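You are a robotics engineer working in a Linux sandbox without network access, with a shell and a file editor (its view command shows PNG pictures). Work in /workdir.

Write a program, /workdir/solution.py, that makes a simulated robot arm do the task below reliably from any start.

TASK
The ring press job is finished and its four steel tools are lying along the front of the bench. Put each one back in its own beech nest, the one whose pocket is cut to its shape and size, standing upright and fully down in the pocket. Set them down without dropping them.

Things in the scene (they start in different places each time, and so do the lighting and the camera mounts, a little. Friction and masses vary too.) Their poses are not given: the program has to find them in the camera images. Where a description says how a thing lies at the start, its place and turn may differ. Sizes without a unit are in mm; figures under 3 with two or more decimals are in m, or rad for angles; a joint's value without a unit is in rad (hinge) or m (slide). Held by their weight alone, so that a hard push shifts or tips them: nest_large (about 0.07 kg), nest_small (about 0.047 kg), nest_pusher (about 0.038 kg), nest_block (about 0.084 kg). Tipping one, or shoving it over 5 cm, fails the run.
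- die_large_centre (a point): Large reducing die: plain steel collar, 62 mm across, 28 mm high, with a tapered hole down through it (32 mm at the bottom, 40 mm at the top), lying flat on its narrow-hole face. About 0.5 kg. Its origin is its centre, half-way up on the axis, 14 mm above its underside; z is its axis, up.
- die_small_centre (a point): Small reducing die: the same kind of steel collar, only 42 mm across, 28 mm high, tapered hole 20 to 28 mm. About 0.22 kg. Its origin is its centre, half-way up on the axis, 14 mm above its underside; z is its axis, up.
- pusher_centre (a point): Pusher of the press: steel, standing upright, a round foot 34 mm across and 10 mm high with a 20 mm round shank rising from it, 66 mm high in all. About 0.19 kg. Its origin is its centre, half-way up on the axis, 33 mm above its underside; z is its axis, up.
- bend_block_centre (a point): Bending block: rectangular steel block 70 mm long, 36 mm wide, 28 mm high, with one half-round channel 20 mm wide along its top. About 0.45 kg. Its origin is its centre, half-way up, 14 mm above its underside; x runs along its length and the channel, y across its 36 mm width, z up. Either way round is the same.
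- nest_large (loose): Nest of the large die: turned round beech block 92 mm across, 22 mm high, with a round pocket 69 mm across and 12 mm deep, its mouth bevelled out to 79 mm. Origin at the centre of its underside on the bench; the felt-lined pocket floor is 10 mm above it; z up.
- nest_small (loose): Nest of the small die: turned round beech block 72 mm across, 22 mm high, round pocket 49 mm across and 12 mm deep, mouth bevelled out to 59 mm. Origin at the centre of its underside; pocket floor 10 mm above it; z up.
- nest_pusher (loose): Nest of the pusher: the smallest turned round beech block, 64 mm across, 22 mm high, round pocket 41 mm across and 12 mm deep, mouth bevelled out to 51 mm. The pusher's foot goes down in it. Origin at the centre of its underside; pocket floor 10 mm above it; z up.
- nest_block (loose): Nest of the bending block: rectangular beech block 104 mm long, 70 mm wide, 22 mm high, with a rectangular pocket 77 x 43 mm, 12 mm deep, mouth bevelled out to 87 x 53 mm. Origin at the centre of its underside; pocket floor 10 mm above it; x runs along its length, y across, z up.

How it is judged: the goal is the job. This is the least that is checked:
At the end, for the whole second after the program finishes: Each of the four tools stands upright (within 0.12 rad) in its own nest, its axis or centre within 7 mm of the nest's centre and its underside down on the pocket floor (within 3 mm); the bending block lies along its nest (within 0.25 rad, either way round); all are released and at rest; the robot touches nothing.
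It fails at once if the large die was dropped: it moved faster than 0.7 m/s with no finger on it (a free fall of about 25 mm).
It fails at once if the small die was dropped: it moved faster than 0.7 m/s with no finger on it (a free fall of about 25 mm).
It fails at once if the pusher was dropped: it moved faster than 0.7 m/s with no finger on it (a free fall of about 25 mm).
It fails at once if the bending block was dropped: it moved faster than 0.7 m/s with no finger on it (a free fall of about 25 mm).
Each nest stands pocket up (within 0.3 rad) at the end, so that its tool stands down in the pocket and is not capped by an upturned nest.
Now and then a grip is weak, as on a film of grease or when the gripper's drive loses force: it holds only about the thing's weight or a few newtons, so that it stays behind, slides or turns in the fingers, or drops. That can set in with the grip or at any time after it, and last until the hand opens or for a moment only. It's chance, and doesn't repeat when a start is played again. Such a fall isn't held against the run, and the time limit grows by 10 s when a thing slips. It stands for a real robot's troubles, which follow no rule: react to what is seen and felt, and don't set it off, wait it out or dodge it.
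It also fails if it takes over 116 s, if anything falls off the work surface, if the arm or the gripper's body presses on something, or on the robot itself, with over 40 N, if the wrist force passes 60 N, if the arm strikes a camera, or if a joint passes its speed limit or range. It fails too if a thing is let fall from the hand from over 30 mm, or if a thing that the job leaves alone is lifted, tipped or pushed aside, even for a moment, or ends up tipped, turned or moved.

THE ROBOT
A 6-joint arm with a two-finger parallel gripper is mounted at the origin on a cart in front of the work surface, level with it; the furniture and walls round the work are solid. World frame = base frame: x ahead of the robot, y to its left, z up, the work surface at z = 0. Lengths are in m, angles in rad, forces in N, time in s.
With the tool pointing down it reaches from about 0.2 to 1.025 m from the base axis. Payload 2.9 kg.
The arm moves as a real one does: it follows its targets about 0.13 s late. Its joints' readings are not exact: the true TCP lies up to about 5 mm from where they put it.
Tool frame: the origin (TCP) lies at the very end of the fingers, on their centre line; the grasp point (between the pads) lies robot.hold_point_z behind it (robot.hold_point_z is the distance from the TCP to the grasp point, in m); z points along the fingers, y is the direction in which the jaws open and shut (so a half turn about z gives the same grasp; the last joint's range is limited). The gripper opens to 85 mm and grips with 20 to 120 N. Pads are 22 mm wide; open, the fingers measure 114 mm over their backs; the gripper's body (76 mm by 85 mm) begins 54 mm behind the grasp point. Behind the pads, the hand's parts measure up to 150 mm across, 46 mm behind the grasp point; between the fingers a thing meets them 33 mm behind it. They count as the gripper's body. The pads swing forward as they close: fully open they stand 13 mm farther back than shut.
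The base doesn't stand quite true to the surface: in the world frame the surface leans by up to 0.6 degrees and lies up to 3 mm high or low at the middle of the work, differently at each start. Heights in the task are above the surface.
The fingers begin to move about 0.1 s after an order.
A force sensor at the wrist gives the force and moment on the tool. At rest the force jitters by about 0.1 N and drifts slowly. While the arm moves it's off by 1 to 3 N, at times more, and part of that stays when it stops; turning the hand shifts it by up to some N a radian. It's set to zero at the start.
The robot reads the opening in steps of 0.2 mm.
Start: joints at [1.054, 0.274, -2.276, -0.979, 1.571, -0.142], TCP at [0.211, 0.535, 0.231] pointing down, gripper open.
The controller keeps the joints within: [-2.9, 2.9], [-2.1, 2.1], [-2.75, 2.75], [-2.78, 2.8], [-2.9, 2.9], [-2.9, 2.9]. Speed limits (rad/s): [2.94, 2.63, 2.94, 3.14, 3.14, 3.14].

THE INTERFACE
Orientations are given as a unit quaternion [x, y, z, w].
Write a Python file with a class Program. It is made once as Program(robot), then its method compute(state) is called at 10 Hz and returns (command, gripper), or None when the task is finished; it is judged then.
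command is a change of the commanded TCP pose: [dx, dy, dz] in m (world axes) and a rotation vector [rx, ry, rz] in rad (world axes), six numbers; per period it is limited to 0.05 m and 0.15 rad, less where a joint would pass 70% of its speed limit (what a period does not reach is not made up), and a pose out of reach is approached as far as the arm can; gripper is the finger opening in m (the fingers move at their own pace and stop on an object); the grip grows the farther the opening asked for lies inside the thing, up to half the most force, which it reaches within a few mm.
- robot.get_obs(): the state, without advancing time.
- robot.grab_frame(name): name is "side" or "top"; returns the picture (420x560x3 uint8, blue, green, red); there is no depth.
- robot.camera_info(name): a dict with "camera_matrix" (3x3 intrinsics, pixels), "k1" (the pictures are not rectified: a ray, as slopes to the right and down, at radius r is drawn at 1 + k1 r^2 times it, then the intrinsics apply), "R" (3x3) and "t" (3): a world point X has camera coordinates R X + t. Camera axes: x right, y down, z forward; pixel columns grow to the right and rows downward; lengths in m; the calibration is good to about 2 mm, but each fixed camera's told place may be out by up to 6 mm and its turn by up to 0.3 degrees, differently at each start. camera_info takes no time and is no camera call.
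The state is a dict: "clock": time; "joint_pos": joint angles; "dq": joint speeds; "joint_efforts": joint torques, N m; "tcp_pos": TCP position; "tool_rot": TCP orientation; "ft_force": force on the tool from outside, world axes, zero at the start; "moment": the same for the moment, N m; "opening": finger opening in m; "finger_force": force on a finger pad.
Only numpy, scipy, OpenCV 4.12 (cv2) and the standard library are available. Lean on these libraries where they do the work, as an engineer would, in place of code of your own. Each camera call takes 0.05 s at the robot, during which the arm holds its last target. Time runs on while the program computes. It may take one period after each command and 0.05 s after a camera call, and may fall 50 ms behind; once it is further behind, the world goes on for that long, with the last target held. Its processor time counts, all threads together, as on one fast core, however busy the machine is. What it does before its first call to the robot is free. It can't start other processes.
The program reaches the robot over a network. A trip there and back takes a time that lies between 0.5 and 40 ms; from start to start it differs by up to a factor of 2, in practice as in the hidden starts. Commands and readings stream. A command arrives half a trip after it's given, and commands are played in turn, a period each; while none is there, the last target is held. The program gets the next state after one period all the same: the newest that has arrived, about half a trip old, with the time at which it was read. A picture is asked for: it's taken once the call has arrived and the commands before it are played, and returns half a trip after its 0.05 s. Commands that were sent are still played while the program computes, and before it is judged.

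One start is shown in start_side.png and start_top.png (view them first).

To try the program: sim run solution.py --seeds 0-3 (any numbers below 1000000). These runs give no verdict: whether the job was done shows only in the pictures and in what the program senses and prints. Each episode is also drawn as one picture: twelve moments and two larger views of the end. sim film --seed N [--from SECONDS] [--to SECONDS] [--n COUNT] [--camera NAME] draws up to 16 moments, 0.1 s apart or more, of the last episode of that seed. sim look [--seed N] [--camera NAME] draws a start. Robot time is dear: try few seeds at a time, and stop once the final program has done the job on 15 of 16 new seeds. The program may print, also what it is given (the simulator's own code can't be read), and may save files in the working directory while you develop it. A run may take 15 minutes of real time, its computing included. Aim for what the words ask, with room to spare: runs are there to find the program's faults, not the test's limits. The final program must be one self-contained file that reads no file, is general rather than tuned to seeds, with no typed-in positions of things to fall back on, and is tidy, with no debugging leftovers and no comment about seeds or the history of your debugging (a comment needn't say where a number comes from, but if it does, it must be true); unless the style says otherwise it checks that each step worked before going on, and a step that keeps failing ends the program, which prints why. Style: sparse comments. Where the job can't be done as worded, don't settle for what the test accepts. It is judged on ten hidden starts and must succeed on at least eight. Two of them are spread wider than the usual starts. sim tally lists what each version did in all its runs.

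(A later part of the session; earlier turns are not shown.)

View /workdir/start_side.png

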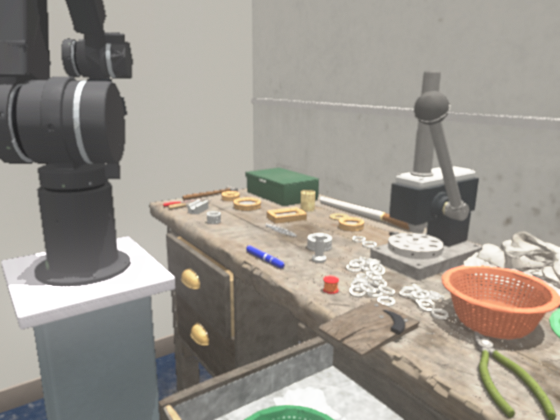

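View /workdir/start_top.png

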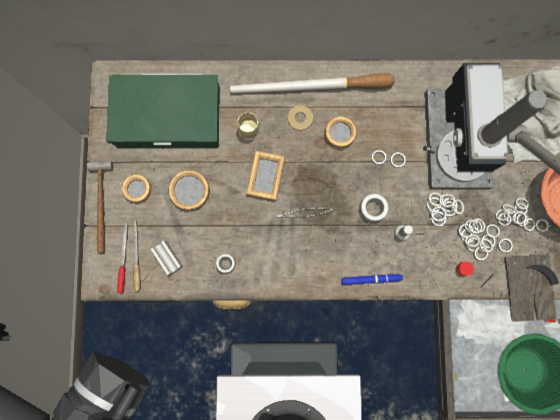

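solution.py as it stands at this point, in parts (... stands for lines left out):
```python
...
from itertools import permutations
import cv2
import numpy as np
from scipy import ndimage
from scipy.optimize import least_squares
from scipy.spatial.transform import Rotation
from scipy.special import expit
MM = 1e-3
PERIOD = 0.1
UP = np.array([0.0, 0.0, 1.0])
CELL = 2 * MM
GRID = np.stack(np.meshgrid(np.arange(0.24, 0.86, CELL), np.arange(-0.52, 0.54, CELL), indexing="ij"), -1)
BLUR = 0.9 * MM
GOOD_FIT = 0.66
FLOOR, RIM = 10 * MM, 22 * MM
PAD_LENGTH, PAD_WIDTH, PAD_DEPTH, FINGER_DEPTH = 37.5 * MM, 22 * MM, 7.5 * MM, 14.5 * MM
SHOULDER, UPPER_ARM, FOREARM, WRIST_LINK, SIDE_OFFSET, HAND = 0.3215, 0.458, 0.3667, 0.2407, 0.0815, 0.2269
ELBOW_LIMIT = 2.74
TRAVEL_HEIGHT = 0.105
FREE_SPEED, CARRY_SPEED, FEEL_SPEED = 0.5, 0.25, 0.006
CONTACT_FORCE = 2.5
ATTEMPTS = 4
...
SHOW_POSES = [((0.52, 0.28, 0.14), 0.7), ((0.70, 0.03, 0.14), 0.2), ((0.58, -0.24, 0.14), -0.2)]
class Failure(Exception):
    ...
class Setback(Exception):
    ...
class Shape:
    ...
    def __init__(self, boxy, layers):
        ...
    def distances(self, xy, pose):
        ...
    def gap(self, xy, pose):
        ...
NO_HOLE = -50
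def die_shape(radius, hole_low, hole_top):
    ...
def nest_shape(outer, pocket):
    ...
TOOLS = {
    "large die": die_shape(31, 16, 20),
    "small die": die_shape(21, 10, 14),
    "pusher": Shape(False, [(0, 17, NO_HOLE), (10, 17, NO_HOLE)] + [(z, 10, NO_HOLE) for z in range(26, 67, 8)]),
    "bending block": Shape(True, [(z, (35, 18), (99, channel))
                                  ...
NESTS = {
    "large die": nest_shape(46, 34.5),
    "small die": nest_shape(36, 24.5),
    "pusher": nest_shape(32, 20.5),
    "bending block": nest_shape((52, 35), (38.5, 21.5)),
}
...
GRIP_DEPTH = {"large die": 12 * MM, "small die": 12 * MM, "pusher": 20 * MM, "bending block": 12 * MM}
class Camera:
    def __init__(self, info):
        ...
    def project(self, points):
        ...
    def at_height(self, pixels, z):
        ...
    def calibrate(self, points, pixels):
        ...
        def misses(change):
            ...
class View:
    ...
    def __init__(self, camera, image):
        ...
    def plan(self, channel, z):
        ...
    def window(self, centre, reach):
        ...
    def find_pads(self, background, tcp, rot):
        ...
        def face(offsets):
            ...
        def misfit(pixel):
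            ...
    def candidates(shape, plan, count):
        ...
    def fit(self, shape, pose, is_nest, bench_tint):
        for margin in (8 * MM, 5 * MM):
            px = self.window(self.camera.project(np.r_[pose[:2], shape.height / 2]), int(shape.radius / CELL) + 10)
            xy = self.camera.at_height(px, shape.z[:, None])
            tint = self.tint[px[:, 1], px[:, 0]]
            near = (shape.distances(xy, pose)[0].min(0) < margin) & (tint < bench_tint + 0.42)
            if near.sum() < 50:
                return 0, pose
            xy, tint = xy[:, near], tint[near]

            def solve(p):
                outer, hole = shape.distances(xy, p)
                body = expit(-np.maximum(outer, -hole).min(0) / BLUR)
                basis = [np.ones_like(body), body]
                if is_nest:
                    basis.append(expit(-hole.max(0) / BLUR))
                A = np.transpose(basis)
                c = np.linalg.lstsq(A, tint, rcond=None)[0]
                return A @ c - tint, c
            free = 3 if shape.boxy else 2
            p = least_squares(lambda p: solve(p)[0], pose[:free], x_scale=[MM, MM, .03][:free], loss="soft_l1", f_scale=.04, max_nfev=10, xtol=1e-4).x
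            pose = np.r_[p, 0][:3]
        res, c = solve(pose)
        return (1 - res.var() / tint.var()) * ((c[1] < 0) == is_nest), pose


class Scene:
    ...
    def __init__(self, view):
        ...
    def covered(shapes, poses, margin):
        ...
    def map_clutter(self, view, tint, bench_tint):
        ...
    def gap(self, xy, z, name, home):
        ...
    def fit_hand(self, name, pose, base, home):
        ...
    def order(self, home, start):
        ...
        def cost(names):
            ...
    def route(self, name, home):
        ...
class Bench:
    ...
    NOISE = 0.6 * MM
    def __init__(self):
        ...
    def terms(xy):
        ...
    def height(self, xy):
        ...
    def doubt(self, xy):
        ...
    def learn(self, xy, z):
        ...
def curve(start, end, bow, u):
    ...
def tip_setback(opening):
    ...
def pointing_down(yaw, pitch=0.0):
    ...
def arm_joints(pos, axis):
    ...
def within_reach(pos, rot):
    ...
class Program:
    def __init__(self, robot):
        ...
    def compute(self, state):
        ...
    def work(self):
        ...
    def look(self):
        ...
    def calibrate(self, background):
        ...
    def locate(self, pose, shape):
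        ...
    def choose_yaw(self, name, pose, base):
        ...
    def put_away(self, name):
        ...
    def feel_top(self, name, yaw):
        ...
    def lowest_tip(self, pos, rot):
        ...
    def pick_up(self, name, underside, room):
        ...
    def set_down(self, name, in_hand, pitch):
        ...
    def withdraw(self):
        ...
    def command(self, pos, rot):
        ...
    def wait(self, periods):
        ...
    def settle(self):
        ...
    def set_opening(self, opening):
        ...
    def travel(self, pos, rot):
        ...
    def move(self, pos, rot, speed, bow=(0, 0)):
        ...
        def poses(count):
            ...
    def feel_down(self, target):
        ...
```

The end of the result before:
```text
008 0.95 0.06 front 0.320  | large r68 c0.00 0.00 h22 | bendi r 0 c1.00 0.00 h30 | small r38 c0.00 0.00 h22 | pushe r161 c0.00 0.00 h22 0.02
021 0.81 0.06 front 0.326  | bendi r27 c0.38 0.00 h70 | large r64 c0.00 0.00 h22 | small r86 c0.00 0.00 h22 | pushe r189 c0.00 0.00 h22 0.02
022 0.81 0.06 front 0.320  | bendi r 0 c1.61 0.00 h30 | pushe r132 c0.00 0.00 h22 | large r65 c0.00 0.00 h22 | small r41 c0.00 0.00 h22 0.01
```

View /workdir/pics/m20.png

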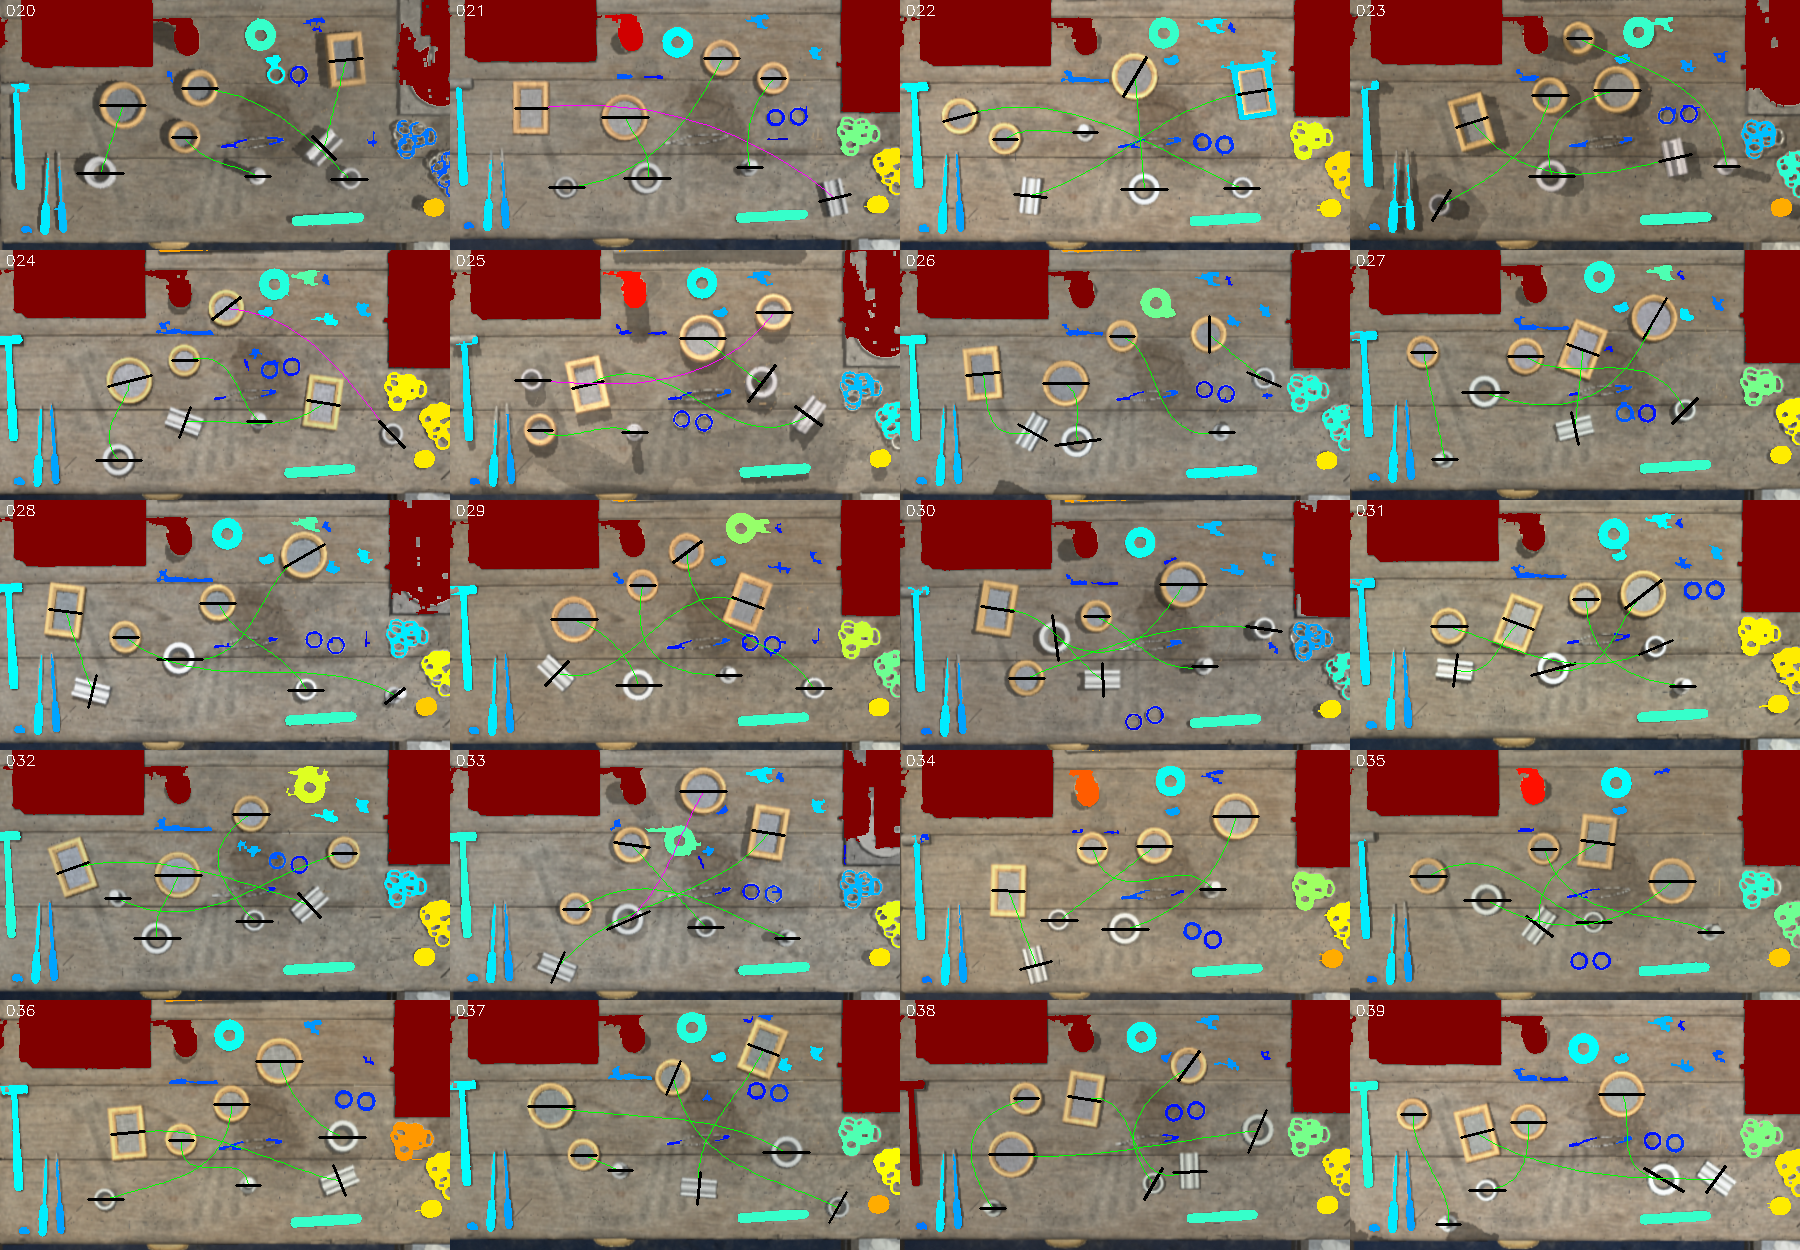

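```bash
cd /workdir; python3 - <<'EOF'
t=open('solution.py').read()
t=t.replace("* ((c[1] < 0) == is_nest), pose","* (c[1] < -0.12 if is_nest else c[1] > 0.06), pose")
open('solution.py','w').write(t)
EOF
OMP_NUM_THREADS=1 python3 dev/tscene.py | grep -E 'c[12]\.|c0\.[5-9]|h[5-8]0'
cat > dev/mk.py <<'EOF'
# builds dev/logged.py = solution.py + recording
t=open('/workdir/solution.py').read()
import sys
t+='''

import pickle, hashlib
_Base = Program
class _Rec:
    def __init__(s, r): s.r=r; s.shots=[]
    def __getattr__(s, k): return getattr(s.r, k)
    def grab_frame(s, n):
        im=s.r.grab_frame(n); s.shots.append((n,im,s.r.get_obs())); return im
class Program(_Base):
    def __init__(self, robot):
        super().__init__(_Rec(robot)); self.log=[]
    def compute(self, state):
        try: out=super().compute(state)
        except Exception:
            import traceback; traceback.print_exc(); out=None
        self.log.append(dict(state,cmd=self.pos.copy(),grip=self.opening,held=self.held))
        if out is None:
            info=self.robot.camera_info('top'); k=hashlib.md5(info['t'].tobytes()).hexdigest()[:6]
            self.robot.grab_frame('side')
            pickle.dump(dict(log=self.log,shots=self.robot.shots,info=info,side=self.robot.camera_info('side'),R=self.camera.R,origin=self.camera.origin,plane=self.bench.plane),open('/workdir/data/r%s.pkl'%k,'wb')); print('KEY',k)
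        return out
'''
if len(sys.argv)>1: t+=open(sys.argv[1]).read()
open('/workdir/dev/logged.py','w').write(t)
EOF
cat > dev/run.sh <<'EOF'
#!/bin/bash
cd /workdir; python3 dev/mk.py $3; sim run dev/logged.py --seeds $1 | tee dev/last.log
python3 - "$2" <<'PY'
import re,os,sys
for blk in re.split(r'(?m)^(?=seed \d+: )',open('/workdir/dev/last.log').read()):
    m=re.match(r'seed (\d+):.*?KEY (\w+)',blk,re.S)
    if m: os.rename(f'/workdir/data/r{m[2]}.pkl',f'/workdir/data/run{sys.argv[1]}_{int(m[1]):03d}.pkl')
PY
EOF
chmod +x dev/run.sh; time dev/run.sh 0-1 a
```

```text
021 0.50 0.03 front 0.326  | bendi r27 c0.38 0.00 h70 | large r64 c0.00 0.00 h22 | small r86 c0.00 0.00 h22 | pushe r189 c0.00 0.00 h22 0.01
seed 0: ran (59.13 s, 0.67 s of it while the program computed)
  peaks (forces smoothed over 0.04 s; joint_speed as a share of its limit): {'wrist_N': 21.07, 'joint_speed': 0.53}
  printed:
    calib miss 0.15123187248144632
    small die top 11.2083 -0.6 12.8
    small die room 47.1 err [-0.3  0.9 -0.1]
    small die route [-0.03  0.03] 0.0225 yaw 1.308996938995747 0.39269908169872414
    small die floor 18.9083 [ 1.3 -1.   0. ] 1.5 [-0.0564606  -1.28039225  4.77302517]
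    bending block top 23.4083 2.1 9.0
    bending block room 19.5 err [-0.8  0.3 -0.4]
    bending block route [0.03 0.09] 0.0225 yaw -0.512481279824827 0.17573133078593658
    bending block floor 30.5083 [ 0.1 -0.4  0. ] 0.8 [ 0.16173913 -0.01057729  3.24553126]
    large die top 35.0083 0.4 4.4
    large die room 55.7 err [-0.5 -0.1 -0. ]
    large die route [-0.06 -0.06] 0.0225 yaw 0.1308996938995747 0.1308996938995747
    large die floor 42.4083 [-0.1  0.3  0.1] 0.8 [-0.22394512 -1.60292194  5.3609145 ]
    pusher top 46.0083 -0.4 4.5
    pusher room 184.1 err [ 0.  -0.4  0. ]
    pusher route [0. 0.] 0.0225 yaw 0.1308996938995747 0.1308996938995747
    pusher floor 55.2083 [-2.3  0.2 -0.4] 0.9 [-2.92575886 -0.58587502 13.5770436 ]
    All four tools are in their nests.
    KEY 799306
seed 1: ran (76.5 s, 1.12 s of it while the program computed)
  peaks (forces smoothed over 0.04 s; joint_speed as a share of its limit): {'wrist_N': 44.76, 'joint_speed': 0.39}
  printed:
    calib miss 0.10515178577625761
    pusher top 10.8417 -1.8 12.4
    pusher room 97.2 err [-0.   0.2  0.2]
    pusher route [-0.09 -0.03] 0.0225 yaw 1.308996938995747 1.308996938995747
    pusher floor 22.1417 [ 1.4 -0.1 -0.5] 2.9 [-0.11186569  0.81986515  3.38357516]
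    bending block top 26.9417 1.5 5.4
    bending block room 53.0 err [-0.4 -0.6 -0.3]
    bending block route [ 0.   -0.03] 0.04 yaw 0.6189074201502252 0.2206449798078068
    29.5 s, bending block: it slipped out of the fingers
    bending block top 36.2917 0.4 4.3
    bending block room 49.1 err [-0.4 -0.4 -0.3]
    bending block route [ 0.   -0.03] 0.04 yaw 0.6265068632967461 0.220617379823452
    bending block floor 45.1917 [ 1.3 -0.7 -0.6] 1.0 [-1.01180289 -0.47572116  6.46195288]
    small die top 50.6917 0.5 4.4
    small die room 47.6 err [-0.1 -0.4  0.3]
    small die route [-0.06 -0.09] 0.0225 yaw 0.2617993877991494 0.2617993877991494
    small die floor 59.3917 [-2.  -0.6 -0.1] 0.8 [-2.3328697   0.99214982 16.14266482]
    large die top 63.2917 0.4 4.3
    large die room 49.9 err [-0.7  0.1 -0. ]
    large die route [ 0.06 -0.03] 0.0225 yaw 0.2617993877991494 0.2617993877991494
    large die floor 72.3917 [-2.1 -0.7  0.3] 0.8 [-1.83444107 -0.21842793 11.45672664]
    All four tools are in their nests.
    KEY 799320
seed 0 drawn, picture: /workdir/pics/film_46_0.png
seed 1 drawn, picture: /workdir/pics/film_46_1.png
2 run

real	2m16.999s
user	0m0.075s
sys	0m0.041s
```

View /workdir/pics/film_46_1.png

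```bash
cd /workdir; cat > dev/show.py <<'EOF'
import sys,pickle,numpy as np
np.set_printoptions(precision=1,suppress=True,linewidth=200,floatmode='fixed')
d=pickle.load(open(sys.argv[1],'rb'))
for a,b in zip(sys.argv[2::2],sys.argv[3::2]):
  print()
  for s in d['log']:
    if float(a)<=s['clock']<=float(b): print('%.1f'%s['clock'],s['cmd']*1e3,s['tcp_pos']*1e3,s['ft_force'],'%.1f %.1f ff %.1f'%(s['grip']*1e3,s['opening']*1e3,s['finger_force']))
EOF
python3 dev/show.py data/runa_001.pkl 27 30 55.3 60.3; python3 - <<'EOF'
import pickle,numpy as np
for s in (0,1):
    d=pickle.load(open(f'/workdir/data/runa_00{s}.pkl','rb'))
    print([(round(l['clock'],1),round(np.linalg.norm(l['ft_force']))) for l in d['log'] if np.linalg.norm(l['ft_force'])>12])
EOF
```

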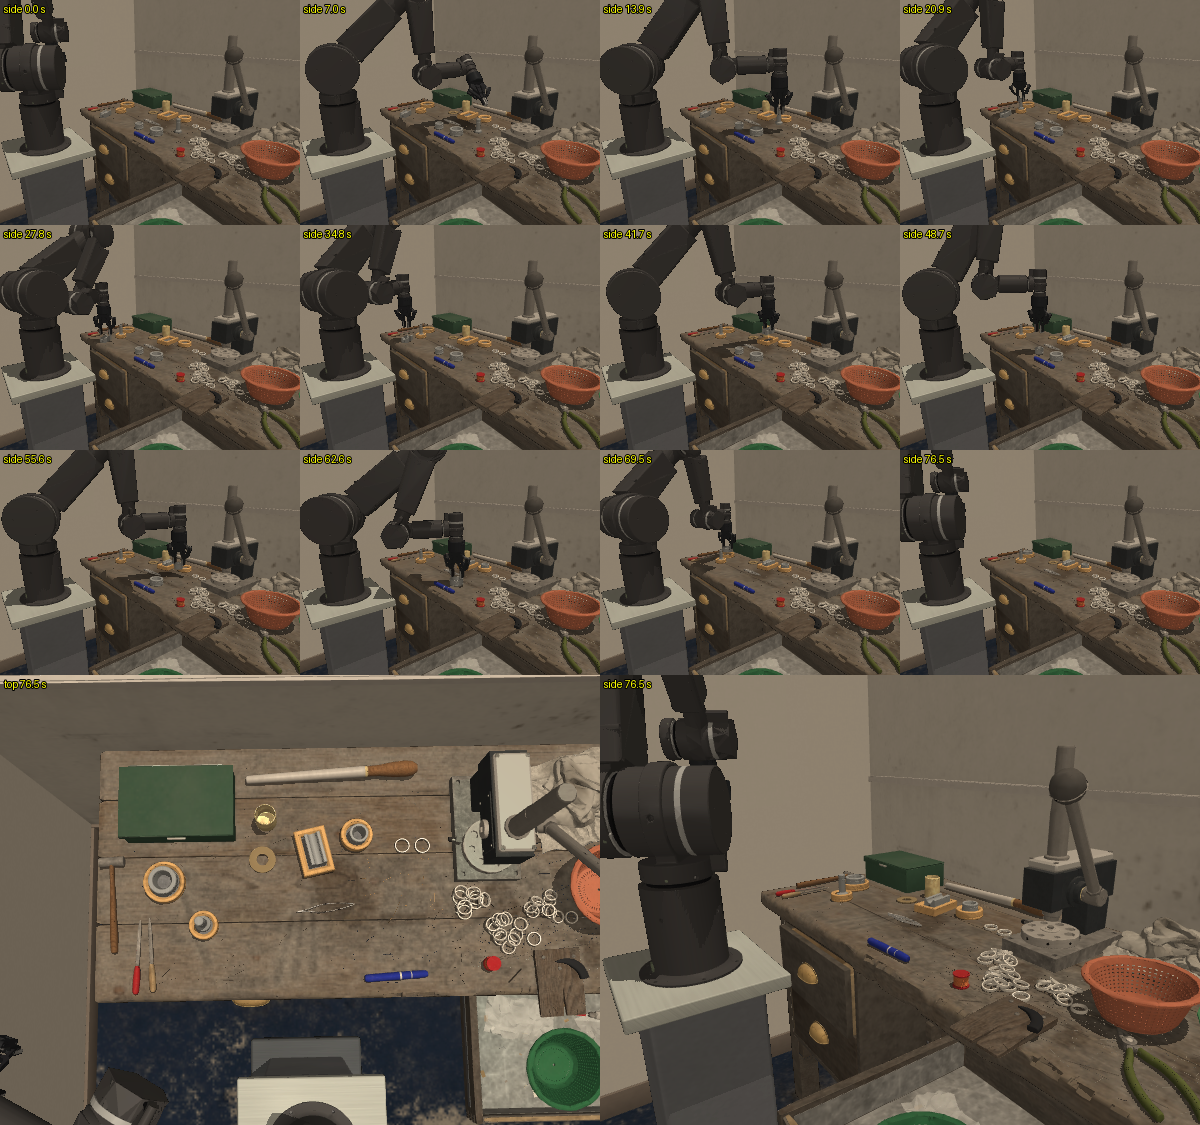

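```text

27.0 [374.0 212.5  33.2] [374.3 214.0  28.1] [-3.6 -1.4 19.2] 19.0 19.0 ff 9.7
27.1 [374.0 212.5  33.2] [374.0 213.9  28.5] [-0.4 -0.4 -0.6] 19.0 19.0 ff 0.0
27.2 [374.0 212.5  33.2] [375.1 214.3  30.9] [-0.2  0.3  0.2] 50.0 19.0 ff 0.0
27.3 [374.0 212.5  33.2] [375.9 214.6  32.4] [ 0.2  0.2 -0.0] 50.0 19.0 ff 0.0
27.4 [374.0 212.5  33.2] [375.2 214.3  32.8] [-0.4  0.3 -0.1] 50.0 32.3 ff 0.0
27.5 [374.0 212.5  33.2] [374.3 213.6  33.0] [-0.1  0.1 -0.0] 50.0 47.3 ff 0.0
27.6 [374.0 212.6  31.8] [374.2 213.2  33.3] [-0.1  0.1 -0.3] 50.0 49.9 ff 0.0
27.7 [373.9 212.7  28.4] [374.4 213.0  33.4] [-0.3  0.0  0.3] 50.0 49.9 ff 0.0
27.8 [373.9 212.9  24.0] [374.4 212.9  33.4] [-0.1  0.2  0.2] 50.0 49.9 ff 0.0
27.9 [373.8 213.0  19.6] [374.7 213.0  33.0] [0.0 0.4 0.7] 50.0 49.9 ff 0.0
28.0 [373.8 213.2  16.2] [372.9 212.4  28.3] [0.1 0.1 0.2] 50.0 49.9 ff 0.0
28.1 [373.8 213.2  14.9] [372.2 212.2  21.6] [0.1 0.2 0.1] 50.0 49.9 ff 0.0
28.2 [373.8 213.2  14.9] [372.8 212.3  16.6] [ 0.3  0.0 -0.2] 50.0 49.9 ff 0.0
28.3 [373.8 213.2  14.9] [373.2 212.5  14.5] [ 0.2 -0.1 -0.2] 50.0 49.9 ff 0.0
28.4 [373.8 213.2  14.9] [373.4 212.6  14.5] [ 0.0 -0.3  0.2] 37.0 49.9 ff 0.0
28.5 [373.8 213.2  14.9] [373.5 212.6  14.7] [-0.1 -0.5  0.2] 37.0 49.9 ff 0.0
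28.6 [373.8 213.2  14.9] [373.6 212.6  14.7] [-1.9  2.0  2.6] 26.0 37.7 ff 1.2
28.7 [373.8 213.2  14.9] [373.6 212.6  14.7] [-0.1 -0.1  0.1] 26.0 37.1 ff 0.0
28.8 [373.8 213.2  14.9] [373.9 212.7  15.1] [ 0.2 -0.4 -1.2] 26.0 34.4 ff 60.1
28.9 [373.8 213.2  14.9] [373.9 212.8  15.1] [ 0.4 -0.4 -1.3] 26.0 34.4 ff 60.1
29.0 [373.8 213.2  16.4] [374.0 212.8  15.1] [-0.4 -0.3 -1.2] 26.0 34.4 ff 60.2
29.1 [373.8 213.2  20.5] [374.4 212.9  15.1] [ 0.2  0.2 -3.3] 26.0 34.9 ff 39.7
29.2 [373.8 213.2  26.5] [374.6 213.2  15.5] [-0.2  0.2 -3.5] 26.0 34.9 ff 37.9
29.3 [373.8 213.2  33.9] [375.5 213.8  18.1] [-0.9 -0.3 -2.9] 26.0 34.9 ff 34.1
29.4 [373.8 213.2  41.9] [376.7 214.3  24.7] [-0.2  0.5 -1.9] 26.0 34.9 ff 20.0
29.5 [373.8 213.2  43.7] [375.9 214.1  33.1] [ 0.2 -0.1 -0.4] 26.0 26.2 ff 0.0
29.6 [373.8 213.2  48.4] [376.1 214.2  41.6] [ 0.1 -0.1  0.2] 26.0 25.9 ff 0.0
29.7 [373.8 213.2  55.5] [376.6 214.4  46.7] [-0.3 -0.0  0.3] 26.0 25.9 ff 0.0
29.8 [373.8 213.2  64.1] [374.5 213.6  47.9] [ 0.1 -0.1 -0.3] 26.0 25.9 ff 0.0
29.9 [373.8 213.2  73.4] [372.6 213.0  51.6] [-0.3  0.3 -0.5] 26.0 25.9 ff 0.0

55.4 [ 600.6 -148.8   49.5] [ 555.5 -150.5   45.9] [-1.0 -0.3 -1.6] 32.0 39.2 ff 60.5
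55.5 [ 617.7 -144.6   49.5] [ 574.4 -152.0   47.0] [-0.3 -0.6 -2.0] 32.0 39.2 ff 60.5
55.6 [ 633.5 -139.0   49.4] [ 593.5 -151.2   49.5] [-0.4 -0.0 -1.4] 32.0 39.2 ff 60.5
55.7 [ 647.6 -132.5   49.3] [ 612.1 -148.0   52.1] [-0.6 -0.2 -1.4] 32.0 39.2 ff 60.5
55.8 [ 659.5 -126.0   49.3] [ 628.4 -142.8   52.6] [-0.3 -1.0 -1.5] 32.0 39.2 ff 60.5
55.9 [ 668.6 -120.3   49.3] [ 642.9 -136.5   52.2] [-0.5  0.4 -1.8] 32.0 39.2 ff 60.5
56.0 [ 674.4 -116.5   49.2] [ 655.3 -130.0   52.0] [-0.0 -0.3 -1.3] 32.0 39.2 ff 60.5
56.1 [ 676.4 -115.1   49.2] [ 665.4 -123.7   51.5] [ 0.2  0.1 -1.6] 32.0 39.2 ff 60.5
56.2 [ 676.4 -115.1   46.2] [ 672.6 -118.5   50.9] [ 0.0  0.6 -1.2] 32.0 39.2 ff 60.5
56.3 [ 676.4 -115.1   40.6] [ 675.8 -115.8   50.1] [-0.4  0.1 -1.6] 32.0 39.2 ff 60.5
56.4 [ 676.4 -115.1   37.6] [ 675.6 -114.9   47.1] [-0.3 -0.1 -1.1] 32.0 39.2 ff 60.5
56.5 [ 676.4 -115.1   37.6] [ 674.7 -114.7   41.5] [-0.2 -0.5 -1.8] 32.0 39.2 ff 60.5
56.6 [ 676.4 -115.1   37.6] [ 674.7 -114.7   36.9] [-0.3 -0.3 -2.2] 32.0 39.2 ff 60.5
56.7 [ 676.7 -115.1   37.0] [ 675.0 -114.7   35.6] [-0.5 -0.1 -2.0] 32.0 39.2 ff 60.5
56.8 [ 676.9 -115.2   36.4] [ 675.5 -114.6   36.0] [-0.5 -0.0 -1.6] 32.0 39.2 ff 60.5
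56.9 [ 676.9 -115.3   35.8] [ 676.2 -114.8   36.5] [-0.6  0.1 -1.2] 32.0 39.2 ff 60.5
57.0 [ 676.8 -115.3   35.2] [ 677.0 -115.1   37.1] [-0.8 -0.0 -1.6] 32.0 39.2 ff 60.5
57.1 [ 676.6 -115.3   34.6] [ 677.6 -115.2   37.6] [-0.6  0.3 -1.6] 32.0 39.2 ff 60.5
57.2 [ 676.3 -115.2   34.0] [ 677.5 -115.2   37.0] [-0.4  0.7 -1.9] 32.0 39.2 ff 60.5
57.3 [ 676.2 -115.2   33.4] [ 677.3 -115.0   35.7] [-0.1  0.3 -1.9] 32.0 39.2 ff 60.5
57.4 [ 676.0 -115.3   32.8] [ 677.2 -114.6   34.9] [-0.2  0.3 -1.5] 32.0 39.2 ff 60.5
57.5 [ 675.9 -115.4   32.2] [ 677.2 -114.6   34.3] [-0.6  0.3 -1.3] 32.0 39.2 ff 60.5
57.6 [ 675.7 -115.5   31.6] [ 677.1 -114.6   33.8] [-0.5  0.5 -1.4] 32.0 39.2 ff 60.5
57.7 [ 675.6 -115.6   31.0] [ 677.1 -114.5   33.3] [-0.0  0.4 -1.4] 32.0 39.2 ff 60.5
57.8 [ 675.4 -115.7   30.4] [ 677.1 -114.5   32.7] [ 0.1  0.3 -1.3] 32.0 39.2 ff 60.5
57.9 [ 675.3 -115.8   29.8] [ 677.0 -114.5   32.1] [-0.2  0.6 -1.2] 32.0 39.2 ff 60.5
58.0 [ 675.2 -116.0   29.2] [ 676.9 -114.5   31.5] [-0.7  0.5 -1.3] 32.0 39.2 ff 60.5
58.1 [ 675.1 -116.1   28.6] [ 676.8 -114.5   31.0] [-0.6  0.2 -1.2] 32.0 39.2 ff 60.5
58.2 [ 675.1 -116.2   28.0] [ 676.7 -114.4   30.3] [-0.8  0.3 -1.3] 32.0 39.2 ff 60.5
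58.3 [ 675.0 -116.3   27.4] [ 676.6 -114.4   29.7] [-0.5  0.4 -1.6] 32.0 39.2 ff 60.5
58.4 [ 675.0 -116.5   26.8] [ 676.5 -114.4   29.1] [-0.4  0.5 -1.5] 32.0 39.2 ff 60.5
58.5 [ 675.0 -116.5   26.2] [ 676.3 -114.8   28.4] [-0.9  0.3 -1.6] 32.0 39.2 ff 60.5
58.6 [ 675.1 -116.5   25.6] [ 676.1 -115.5   27.7] [ 0.0  0.1 -1.5] 32.0 39.2 ff 60.5
58.7 [ 675.2 -116.3   25.0] [ 675.8 -115.9   27.0] [-0.2 -0.2 -1.4] 32.0 39.2 ff 60.5
58.8 [ 675.4 -116.1   24.4] [ 675.6 -116.0   26.3] [-0.2  0.1 -1.7] 32.0 39.2 ff 60.5
58.9 [ 675.6 -115.9   23.8] [ 675.4 -115.9   25.5] [ 0.1  0.1 -1.7] 32.0 39.2 ff 60.5
59.0 [ 675.9 -115.8   23.2] [ 675.1 -115.9   24.6] [-0.5  0.0 -1.9] 32.0 39.2 ff 60.5
59.1 [ 676.2 -115.6   22.6] [ 674.9 -115.8   23.8] [-0.5 -0.1 -1.7] 32.0 39.2 ff 60.5
59.2 [ 676.5 -115.5   22.0] [ 674.5 -115.7   22.9] [-0.5 -0.2 -1.5] 32.0 39.2 ff 60.5
59.3 [ 677.0 -115.4   21.4] [ 674.2 -115.6   22.0] [-0.5  0.1 -1.5] 32.0 39.2 ff 60.5
59.4 [ 677.0 -115.4   22.8] [ 674.4 -115.7   21.8] [-2.8  1.1 14.6] 32.0 39.2 ff 62.2
59.5 [ 677.0 -115.4   22.8] [ 675.0 -115.8   21.8] [-1.6  0.5  8.7] 49.2 39.2 ff 61.6
59.6 [ 677.0 -115.4   22.8] [ 675.1 -115.9   21.9] [-0.6 -0.1  2.2] 49.2 39.2 ff 60.9
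59.7 [ 677.0 -115.4   28.9] [ 675.2 -115.9   21.9] [-0.4  0.1  0.0] 49.2 49.1 ff 0.0
59.8 [ 677.0 -115.4   44.1] [ 675.7 -116.0   22.0] [-0.2 -0.1  0.4] 49.2 49.3 ff 0.0
59.9 [ 677.0 -115.4   63.9] [ 674.2 -115.8   21.9] [-0.5  0.2 -1.7] 49.2 49.3 ff 0.0
60.0 [ 677.0 -115.4   83.7] [ 676.2 -116.5   34.8] [-0.2 -0.1 -1.2] 49.2 49.3 ff 0.0
60.1 [ 677.0 -115.4   98.9] [ 679.3 -117.4   56.9] [-0.5  0.1  0.2] 49.2 49.3 ff 0.0
60.2 [ 677.0 -115.4  105.0] [ 680.1 -117.7   78.8] [-0.4 -0.4  0.4] 49.2 49.3 ff 0.0
60.3 [ 671.4 -116.9  105.0] [ 680.8 -117.9   96.9] [-0.1 -0.5  0.6] 45.0 49.3 ff 0.0
[(11.2, 13), (11.3, 18), (23.5, 20), (35.0, 12), (35.1, 20), (36.8, 13), (46.1, 19)]
[(26.9, 13), (27.0, 20), (36.3, 13), (36.4, 20), (50.7, 20), (50.8, 36), (59.4, 15), (63.4, 19), (65.3, 15), (65.4, 15), (65.5, 15), (65.6, 15)]
```

```bash
cd /workdir; python3 dev/show.py data/runa_001.pkl 49.2 51.0; python3 - <<'EOF'
import sys,pickle,numpy as np; sys.path.insert(0,'.')
from solution import *
import importlib.util; print(importlib.util.find_spec('matplotlib'))
np.set_printoptions(precision=1,suppress=True,linewidth=200,floatmode='fixed')
for f,a,b in (('data/runa_001.pkl',55.9,59.5),('data/runa_000.pkl',14.9,19)):
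  d=pickle.load(open(f,'rb')); print()
  for s in d['log']:
    if a<s['clock']<b:
        q=arm_joints(s['cmd'],-UP); print('%.1f'%s['clock'],q*1e3,(s['joint_pos'][:4]-q)*1e3,s['joint_efforts'][:4],(s['tcp_pos']-s['cmd'])*1e3)
EOF
```

```text

49.3 [418.1 -65.7  37.9] [418.8 -65.4  57.6] [ 0.0 -0.2  0.3] 25.0 25.1 ff 0.0
49.4 [418.1 -65.7  33.2] [418.6 -65.3  48.3] [-0.2 -0.3  0.0] 25.0 25.1 ff 0.0
49.5 [418.1 -65.7  31.5] [418.1 -65.1  40.2] [-0.6  0.3 -0.2] 25.0 25.1 ff 0.0
49.6 [418.1 -65.7  31.5] [417.3 -64.8  33.9] [-0.8  0.3  0.0] 25.0 25.1 ff 0.0
49.7 [418.1 -65.7  31.5] [416.6 -64.6  30.5] [-0.5 -0.3 -0.1] 25.0 25.1 ff 0.0
49.8 [418.3 -65.9  30.9] [417.2 -64.8  30.9] [-0.5 -0.2  0.3] 25.0 25.1 ff 0.0
49.9 [418.4 -66.0  30.3] [417.9 -65.0  31.6] [-0.4 -0.1  0.2] 25.0 25.1 ff 0.0
50.0 [418.1 -66.0  29.7] [419.4 -65.6  33.2] [-0.6  0.1  0.4] 25.0 25.1 ff 0.0
50.1 [417.9 -66.0  29.1] [419.5 -65.6  32.7] [-0.2  0.0  0.5] 25.0 25.1 ff 0.0
50.2 [417.8 -66.1  28.5] [418.5 -65.5  30.9] [-0.6 -0.2  0.2] 25.0 25.1 ff 0.0
50.3 [417.8 -66.1  27.9] [418.0 -65.5  29.8] [-0.7  0.3  0.3] 25.0 25.1 ff 0.0
50.4 [417.9 -66.1  27.3] [417.9 -65.7  29.3] [-0.3  0.2  0.8] 25.0 25.1 ff 0.0
50.5 [418.0 -66.1  26.7] [417.9 -65.7  28.7] [-0.3  0.0  0.9] 25.0 25.1 ff 0.0
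50.6 [418.0 -66.1  26.1] [417.8 -65.6  27.9] [-0.3 -0.4  0.9] 25.0 25.1 ff 0.0
50.7 [418.0 -66.1  32.6] [418.0 -65.7  27.6] [-3.3  1.0 19.3] 25.0 25.1 ff 9.3
50.8 [418.0 -66.1  32.6] [418.0 -65.7  27.5] [-1.1  0.4 36.1] 25.0 25.1 ff 17.5
50.9 [418.0 -66.1  32.6] [416.3 -65.1  27.8] [ 0.6 -0.0  4.7] 25.0 25.1 ff 2.1
51.0 [418.0 -66.1  32.6] [417.3 -65.5  31.1] [-0.5  0.1  1.2] 56.0 25.1 ff 0.0
None

56.0 [ -290.4   834.4 -2032.5 -1296.1] [-28.2 -14.3 -51.6 -42.8] [ 16.4 -13.3  28.2  -0.0] [-19.1 -13.6   2.8]
56.1 [ -287.6   835.6 -2027.3 -1292.1] [-17.3  -9.2 -30.9 -26.6] [ 13.0 -16.4  24.8  -0.6] [-11.0  -8.6   2.3]
56.2 [ -287.6   842.7 -2026.4 -1298.3] [ -6.9 -10.9 -13.4  -7.2] [  9.2 -24.2  20.1  -0.8] [-3.8 -3.5  4.7]
56.3 [ -287.6   855.9 -2024.5 -1309.6] [ -1.7 -20.6  -7.0   9.4] [10.1 -7.9 23.4 -1.3] [-0.6 -0.8  9.5]
56.4 [ -287.6   863.0 -2023.4 -1315.6] [ -0.5 -22.4  -6.2  15.4] [ 14.2  11.4  30.6 -11.0] [-0.8  0.2  9.5]
56.5 [ -287.6   863.0 -2023.4 -1315.6] [ -0.5 -11.4  -5.0   9.2] [ 14.8 -14.4  32.4 -13.5] [-1.7  0.4  3.9]
56.6 [ -287.6   863.0 -2023.4 -1315.6] [-0.5 -0.6 -3.1  0.5] [ 15.5 -45.8  29.9 -13.0] [-1.7  0.4 -0.7]
56.7 [ -287.6   864.6 -2022.3 -1316.1] [-0.5  1.2 -3.1 -1.7] [ 16.3 -37.8  30.1 -13.4] [-1.7  0.4 -1.3]
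56.8 [ -287.6   866.1 -2021.5 -1316.8] [-0.5 -0.4 -3.7 -2.3] [ 17.3 -40.8  31.3 -13.2] [-1.3  0.6 -0.3]
56.9 [ -287.7   867.5 -2021.1 -1317.9] [-0.5 -1.8 -3.2 -2.2] [ 18.1 -33.1  31.2 -13.3] [-0.7  0.5  0.8]
57.0 [ -287.7   868.9 -2021.2 -1319.3] [-0.5 -3.2 -2.0 -1.7] [ 18.7 -21.2  30.0 -13.2] [0.2 0.2 2.0]
57.1 [ -287.8   870.2 -2021.7 -1321.0] [-0.3 -4.4 -0.9 -1.2] [ 19.3  -6.7  29.8 -13.2] [1.1 0.0 3.1]
57.2 [ -287.8   871.4 -2022.1 -1322.7] [-0.3 -4.2 -0.5 -1.0] [ 19.8 -14.3  28.9 -13.2] [1.2 0.0 3.0]
57.3 [ -287.9   872.7 -2022.4 -1324.3] [-0.0 -3.1 -0.2 -1.0] [ 17.0 -19.7  26.7 -13.3] [1.1 0.2 2.4]
57.4 [ -288.1   874.1 -2022.5 -1325.8] [ 0.7 -2.5 -0.1 -1.3] [ 15.1 -19.8  24.1 -13.3] [1.2 0.7 2.1]
57.5 [ -288.3   875.4 -2022.7 -1327.3] [ 0.9 -2.5  0.1 -1.5] [ 14.3 -18.4  21.5 -13.2] [1.3 0.8 2.1]
57.6 [ -288.5   876.7 -2022.8 -1328.7] [ 1.1 -2.6  0.2 -1.5] [ 12.1 -17.7  18.8 -13.2] [1.4 0.9 2.3]
57.7 [ -288.7   878.1 -2022.9 -1330.2] [ 1.4 -2.6  0.3 -1.6] [  9.6 -17.7  15.9 -13.2] [1.5 1.1 2.3]
57.8 [ -288.9   879.4 -2022.9 -1331.6] [ 1.6 -2.6  0.4 -1.7] [  6.8 -18.0  13.0 -13.2] [1.6 1.2 2.4]
57.9 [ -289.1   880.8 -2023.0 -1333.0] [ 1.8 -2.6  0.4 -1.7] [  3.5 -18.1  10.0 -13.3] [1.7 1.3 2.4]
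58.0 [ -289.3   882.2 -2022.9 -1334.3] [ 2.0 -2.5  0.3 -1.8] [ -0.2 -18.1   6.9 -13.2] [1.6 1.5 2.3]
58.1 [ -289.5   883.6 -2022.8 -1335.6] [ 2.2 -2.6  0.3 -1.9] [ -4.2 -18.0   4.0 -13.2] [1.7 1.6 2.4]
58.2 [ -289.7   884.9 -2022.7 -1336.9] [ 2.4 -2.6  0.2 -1.9] [ -8.6 -18.0   1.3 -13.3] [1.7 1.8 2.4]
58.3 [ -289.9   886.3 -2022.5 -1338.1] [ 2.6 -2.7 -0.1 -2.1] [-13.4 -18.1  -1.2 -13.2] [1.6 1.9 2.4]
58.4 [ -290.1   887.8 -2022.2 -1339.2] [ 2.8 -2.7 -0.3 -2.2] [-18.6 -18.1  -3.3 -13.2] [1.5 2.1 2.3]
58.5 [ -290.2   889.2 -2021.9 -1340.3] [ 2.2 -2.7 -0.7 -2.3] [-16.8 -18.1  -4.9 -13.2] [1.3 1.8 2.2]
58.6 [ -290.1   890.6 -2021.5 -1341.3] [ 1.0 -2.8 -1.1 -2.5] [-15.3 -18.1  -5.9 -13.2] [1.0 1.0 2.2]
58.7 [ -289.8   892.1 -2020.9 -1342.2] [ 0.0 -2.7 -1.7 -2.6] [-15.1 -18.2  -6.1 -13.2] [0.5 0.4 2.0]
58.8 [ -289.5   893.6 -2020.2 -1343.0] [-0.6 -2.8 -2.3 -2.9] [-15.3 -18.2  -5.2 -13.2] [0.2 0.1 1.9]
58.9 [ -289.1   895.1 -2019.5 -1343.8] [-0.9 -2.9 -3.1 -3.0] [-13.7 -18.2  -3.2 -13.2] [-0.2  0.0  1.8]
59.0 [ -288.8   896.7 -2018.5 -1344.4] [-1.3 -2.8 -4.1 -3.3] [-11.6 -18.2   0.2 -13.2] [-0.8 -0.1  1.5]
59.1 [ -288.5   898.2 -2017.4 -1344.8] [-1.5 -2.9 -5.2 -3.7] [ -8.9 -18.2   5.2 -13.2] [-1.3 -0.1  1.3]
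59.2 [ -288.1   899.8 -2016.1 -1345.1] [-1.9 -3.0 -6.5 -3.9] [ -5.6 -18.2  12.2 -13.2] [-2.0 -0.2  1.0]
59.3 [ -287.8   901.5 -2014.6 -1345.2] [-2.2 -3.1 -8.0 -4.2] [ -1.8 -18.2  21.4 -13.2] [-2.8 -0.1  0.6]
59.4 [ -287.8   898.1 -2015.3 -1342.5] [-2.2  1.4 -7.2 -9.2] [  1.4 -10.6  29.8  -9.6] [-2.6 -0.3 -1.0]
59.5 [ -287.8   898.1 -2015.3 -1342.5] [-2.2  2.2 -5.9 -9.6] [  2.0 -19.5  24.8  -8.4] [-2.0 -0.4 -1.0]

14.9 [ -385.0   826.1 -2041.6 -1296.8] [-56.5 -27.6 -95.8 -71.2] [13.8 -8.2 38.3  0.5] [-40.1 -22.6   4.0]
15.0 [ -373.0   834.2 -2005.6 -1269.0] [-41.4 -29.1 -94.8 -68.9] [10.0 -8.3 38.2  0.4] [-36.6 -14.4   4.2]
15.1 [ -366.6   840.5 -1979.2 -1248.9] [-26.9 -27.7 -82.6 -58.5] [  8.1 -11.3  34.7   0.1] [-29.7  -7.4   4.4]
15.2 [ -364.6   843.0 -1969.2 -1241.4] [-14.6 -22.1 -55.7 -38.2] [  8.1 -17.9  27.7  -0.5] [-18.7  -3.0   4.9]
15.3 [ -364.6   849.4 -1968.4 -1247.0] [ -6.3 -21.3 -26.8 -11.1] [  9.1 -26.9  18.5  -1.2] [-7.6 -1.2  8.0]
15.4 [ -364.6   861.3 -1966.7 -1257.2] [ -2.8 -28.6 -12.1   9.8] [12.2 -5.8 19.9 -1.6] [-1.6 -0.9 13.4]
15.5 [ -364.6   867.7 -1965.8 -1262.7] [ -1.9 -28.2  -8.0  15.9] [14.9  9.9 28.7 -7.1] [-0.6 -0.6 13.2]
15.6 [ -364.6   867.7 -1965.8 -1262.7] [ -1.5 -15.5  -6.3  13.2] [ 15.7 -16.2  34.1 -14.8] [-2.3  0.3  5.5]
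15.7 [ -364.6   867.7 -1965.8 -1262.7] [-1.0 -3.4 -4.0  4.5] [ 15.8 -47.7  32.4 -13.1] [-2.2  0.7 -0.0]
15.8 [ -364.6   869.3 -1964.4 -1263.0] [-0.5 -0.4 -3.6  1.6] [ 15.6 -41.1  31.5 -13.6] [-2.1  1.0 -1.3]
15.9 [ -364.7   870.9 -1963.6 -1263.6] [ 0.0 -2.0 -3.6  0.7] [ 15.3 -37.3  32.5 -13.3] [-1.4  1.1  0.0]
16.0 [ -364.9   872.2 -1963.2 -1264.7] [ 0.3 -3.4 -2.8  1.0] [ 15.2 -26.8  32.7 -13.5] [-0.6  1.0  1.2]
16.1 [ -365.0   873.5 -1963.4 -1266.1] [ 0.4 -4.6 -1.4  1.5] [ 14.9 -12.4  31.5 -13.4] [0.4 0.8 2.5]
16.2 [ -365.2   874.7 -1963.9 -1267.8] [ 0.6 -4.9 -0.1  1.9] [ 14.1 -14.0  30.9 -13.3] [1.1 0.6 3.0]
16.3 [ -365.3   875.9 -1964.2 -1269.3] [ 0.8 -3.9  0.3  2.2] [ 12.9 -20.9  30.1 -13.5] [1.0 0.8 2.4]
16.4 [ -365.5   877.2 -1964.4 -1270.8] [ 1.0 -3.2  0.5  1.9] [ 11.6 -22.2  28.0 -13.5] [1.0 0.9 2.0]
16.5 [ -365.6   878.4 -1964.6 -1272.3] [ 1.0 -3.0  0.7  1.8] [  9.9 -20.7  25.7 -13.4] [1.1 0.9 2.0]
16.6 [ -365.8   879.7 -1964.8 -1273.7] [ 1.2 -3.2  0.9  1.7] [  7.9 -19.7  23.3 -13.4] [1.3 0.9 2.2]
16.7 [ -365.9   880.9 -1965.0 -1275.2] [ 1.4 -3.2  1.1  1.7] [  5.7 -19.7  20.6 -13.4] [1.5 1.0 2.3]
16.8 [ -366.1   882.2 -1965.2 -1276.6] [ 1.5 -3.2  1.3  1.6] [  3.2 -20.0  17.6 -13.4] [1.6 1.1 2.4]
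16.9 [ -366.2   883.5 -1965.4 -1278.0] [ 1.6 -3.2  1.4  1.6] [  0.5 -20.1  14.3 -13.4] [1.7 1.0 2.4]
17.0 [ -366.3   884.7 -1965.5 -1279.4] [ 1.7 -3.2  1.5  1.5] [ -2.5 -20.1  10.8 -13.4] [1.7 0.9 2.4]
17.1 [ -366.3   886.0 -1965.5 -1280.8] [ 1.8 -3.2  1.5  1.5] [ -5.5 -20.1   7.2 -13.4] [1.8 0.9 2.5]
17.2 [ -366.4   887.3 -1965.6 -1282.1] [ 1.8 -3.2  1.6  1.4] [ -8.5 -20.1   3.5 -13.4] [1.8 0.9 2.5]
17.3 [ -366.5   888.6 -1965.6 -1283.4] [ 1.9 -3.2  1.6  1.4] [-11.8 -20.1  -0.3 -13.4] [1.9 1.0 2.6]
17.4 [ -366.5   889.9 -1965.6 -1284.7] [ 2.0 -3.3  1.6  1.3] [-15.1 -20.1  -4.0 -13.4] [1.9 1.0 2.6]
17.5 [ -366.6   891.3 -1965.4 -1285.9] [ 2.0 -3.2  1.4  1.2] [-18.6 -20.1  -6.2 -13.4] [1.8 1.1 2.5]
17.6 [ -366.6   892.7 -1964.9 -1286.8] [ 1.8 -3.4 -0.4  0.8] [-17.5 -20.0  -2.1 -13.4] [0.9 1.2 2.1]
17.7 [ -366.4   894.2 -1963.9 -1287.4] [ 0.7 -3.5 -2.1  0.2] [-15.8 -20.1  -1.4 -13.4] [-0.0  0.8  1.8]
17.8 [ -366.1   895.8 -1962.9 -1287.9] [-0.1 -3.7 -3.2 -0.3] [-15.6 -19.8   1.1 -13.4] [-0.6  0.4  1.7]
17.9 [ -365.9   897.3 -1961.7 -1288.2] [-0.5 -3.8 -4.3 -0.6] [-15.4 -19.9   6.0 -13.4] [-1.2  0.3  1.4]
18.0 [ -365.6   898.9 -1960.3 -1288.5] [-0.8 -3.9 -5.7 -0.9] [-13.7 -20.1  12.8 -13.4] [-1.9  0.4  1.0]
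18.1 [ -365.2   900.6 -1958.7 -1288.5] [-1.2 -4.0 -7.4 -1.3] [-11.5 -20.1  22.0 -13.4] [-2.8  0.4  0.6]
18.2 [ -364.9   902.3 -1956.8 -1288.3] [-1.4 -4.1 -9.3 -1.7] [ -8.8 -20.0  33.9 -13.4] [-3.7  0.6  0.2]
18.3 [ -364.7   904.0 -1955.2 -1288.4] [-1.7 -4.1 -9.2 -1.7] [ -5.5 -20.5  35.2 -13.4] [-3.7  0.4  0.2]
18.4 [ -364.4   905.4 -1954.7 -1289.3] [-2.0 -3.8 -5.6 -0.8] [ -1.7 -20.5  30.5 -13.3] [-2.1 -0.5  1.0]
18.5 [ -364.1   906.6 -1955.0 -1290.8] [-2.3 -3.4 -2.2  0.7] [  2.6 -20.9  29.2 -13.7] [-0.7 -1.2  1.5]
18.6 [ -363.8   907.8 -1955.5 -1292.5] [-2.6 -3.1 -0.5  2.1] [  7.5 -21.5  30.2 -14.0] [-0.3 -1.6  1.5]
18.7 [ -363.5   909.0 -1956.0 -1294.2] [-3.0 -3.0  0.0  1.9] [ 12.9 -21.2  30.0 -13.4] [-0.0 -2.0  1.7]
18.8 [ -363.2   910.2 -1956.5 -1295.9] [-3.2 -2.9  0.5  2.1] [ 19.0 -20.9  28.3 -13.5] [ 0.2 -2.3  1.8]
18.9 [ -363.2   904.3 -1957.7 -1291.2] [-2.5  4.0  1.7 -4.7] [ 16.8 -18.9  25.7 -12.4] [ 0.5 -1.8 -1.0]
```

```bash
cd /workdir; cat > dev/ends.py <<'EOF'
import sys,pickle,numpy as np; sys.path.insert(0,'.')
from solution import *
rows=[]
for f in sys.argv[1:]:
    d=pickle.load(open(f,'rb')); cam=Camera(d['info']); cam.R,cam.origin=d['R'],d['origin']
    tops=[s[1] for s in d['shots'] if s[0]=='top']; sc=Scene(View(cam,tops[0])); v=View(cam,tops[-1]); row=[]
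    for n,p in sc.nests.items():
        c=tuple(np.round(cam.project(np.r_[p[:2],.02])))
        row.append(cv2.resize(cv2.getRectSubPix(tops[-1],(55,55),c),None,fx=4,fy=4,interpolation=cv2.INTER_CUBIC))
        row.append(cv2.resize(cv2.cvtColor(np.uint8(np.clip(170+250*cv2.getRectSubPix(v.tint,(55,55),c),0,255)),cv2.COLOR_GRAY2BGR),None,fx=4,fy=4,interpolation=cv2.INTER_CUBIC))
    rows.append(np.hstack(row))
cv2.imwrite('pics/t.png',np.vstack(rows))
EOF
python3 dev/ends.py data/runa_000.pkl data/runa_001.pkl
```

View /workdir/pics/t.png

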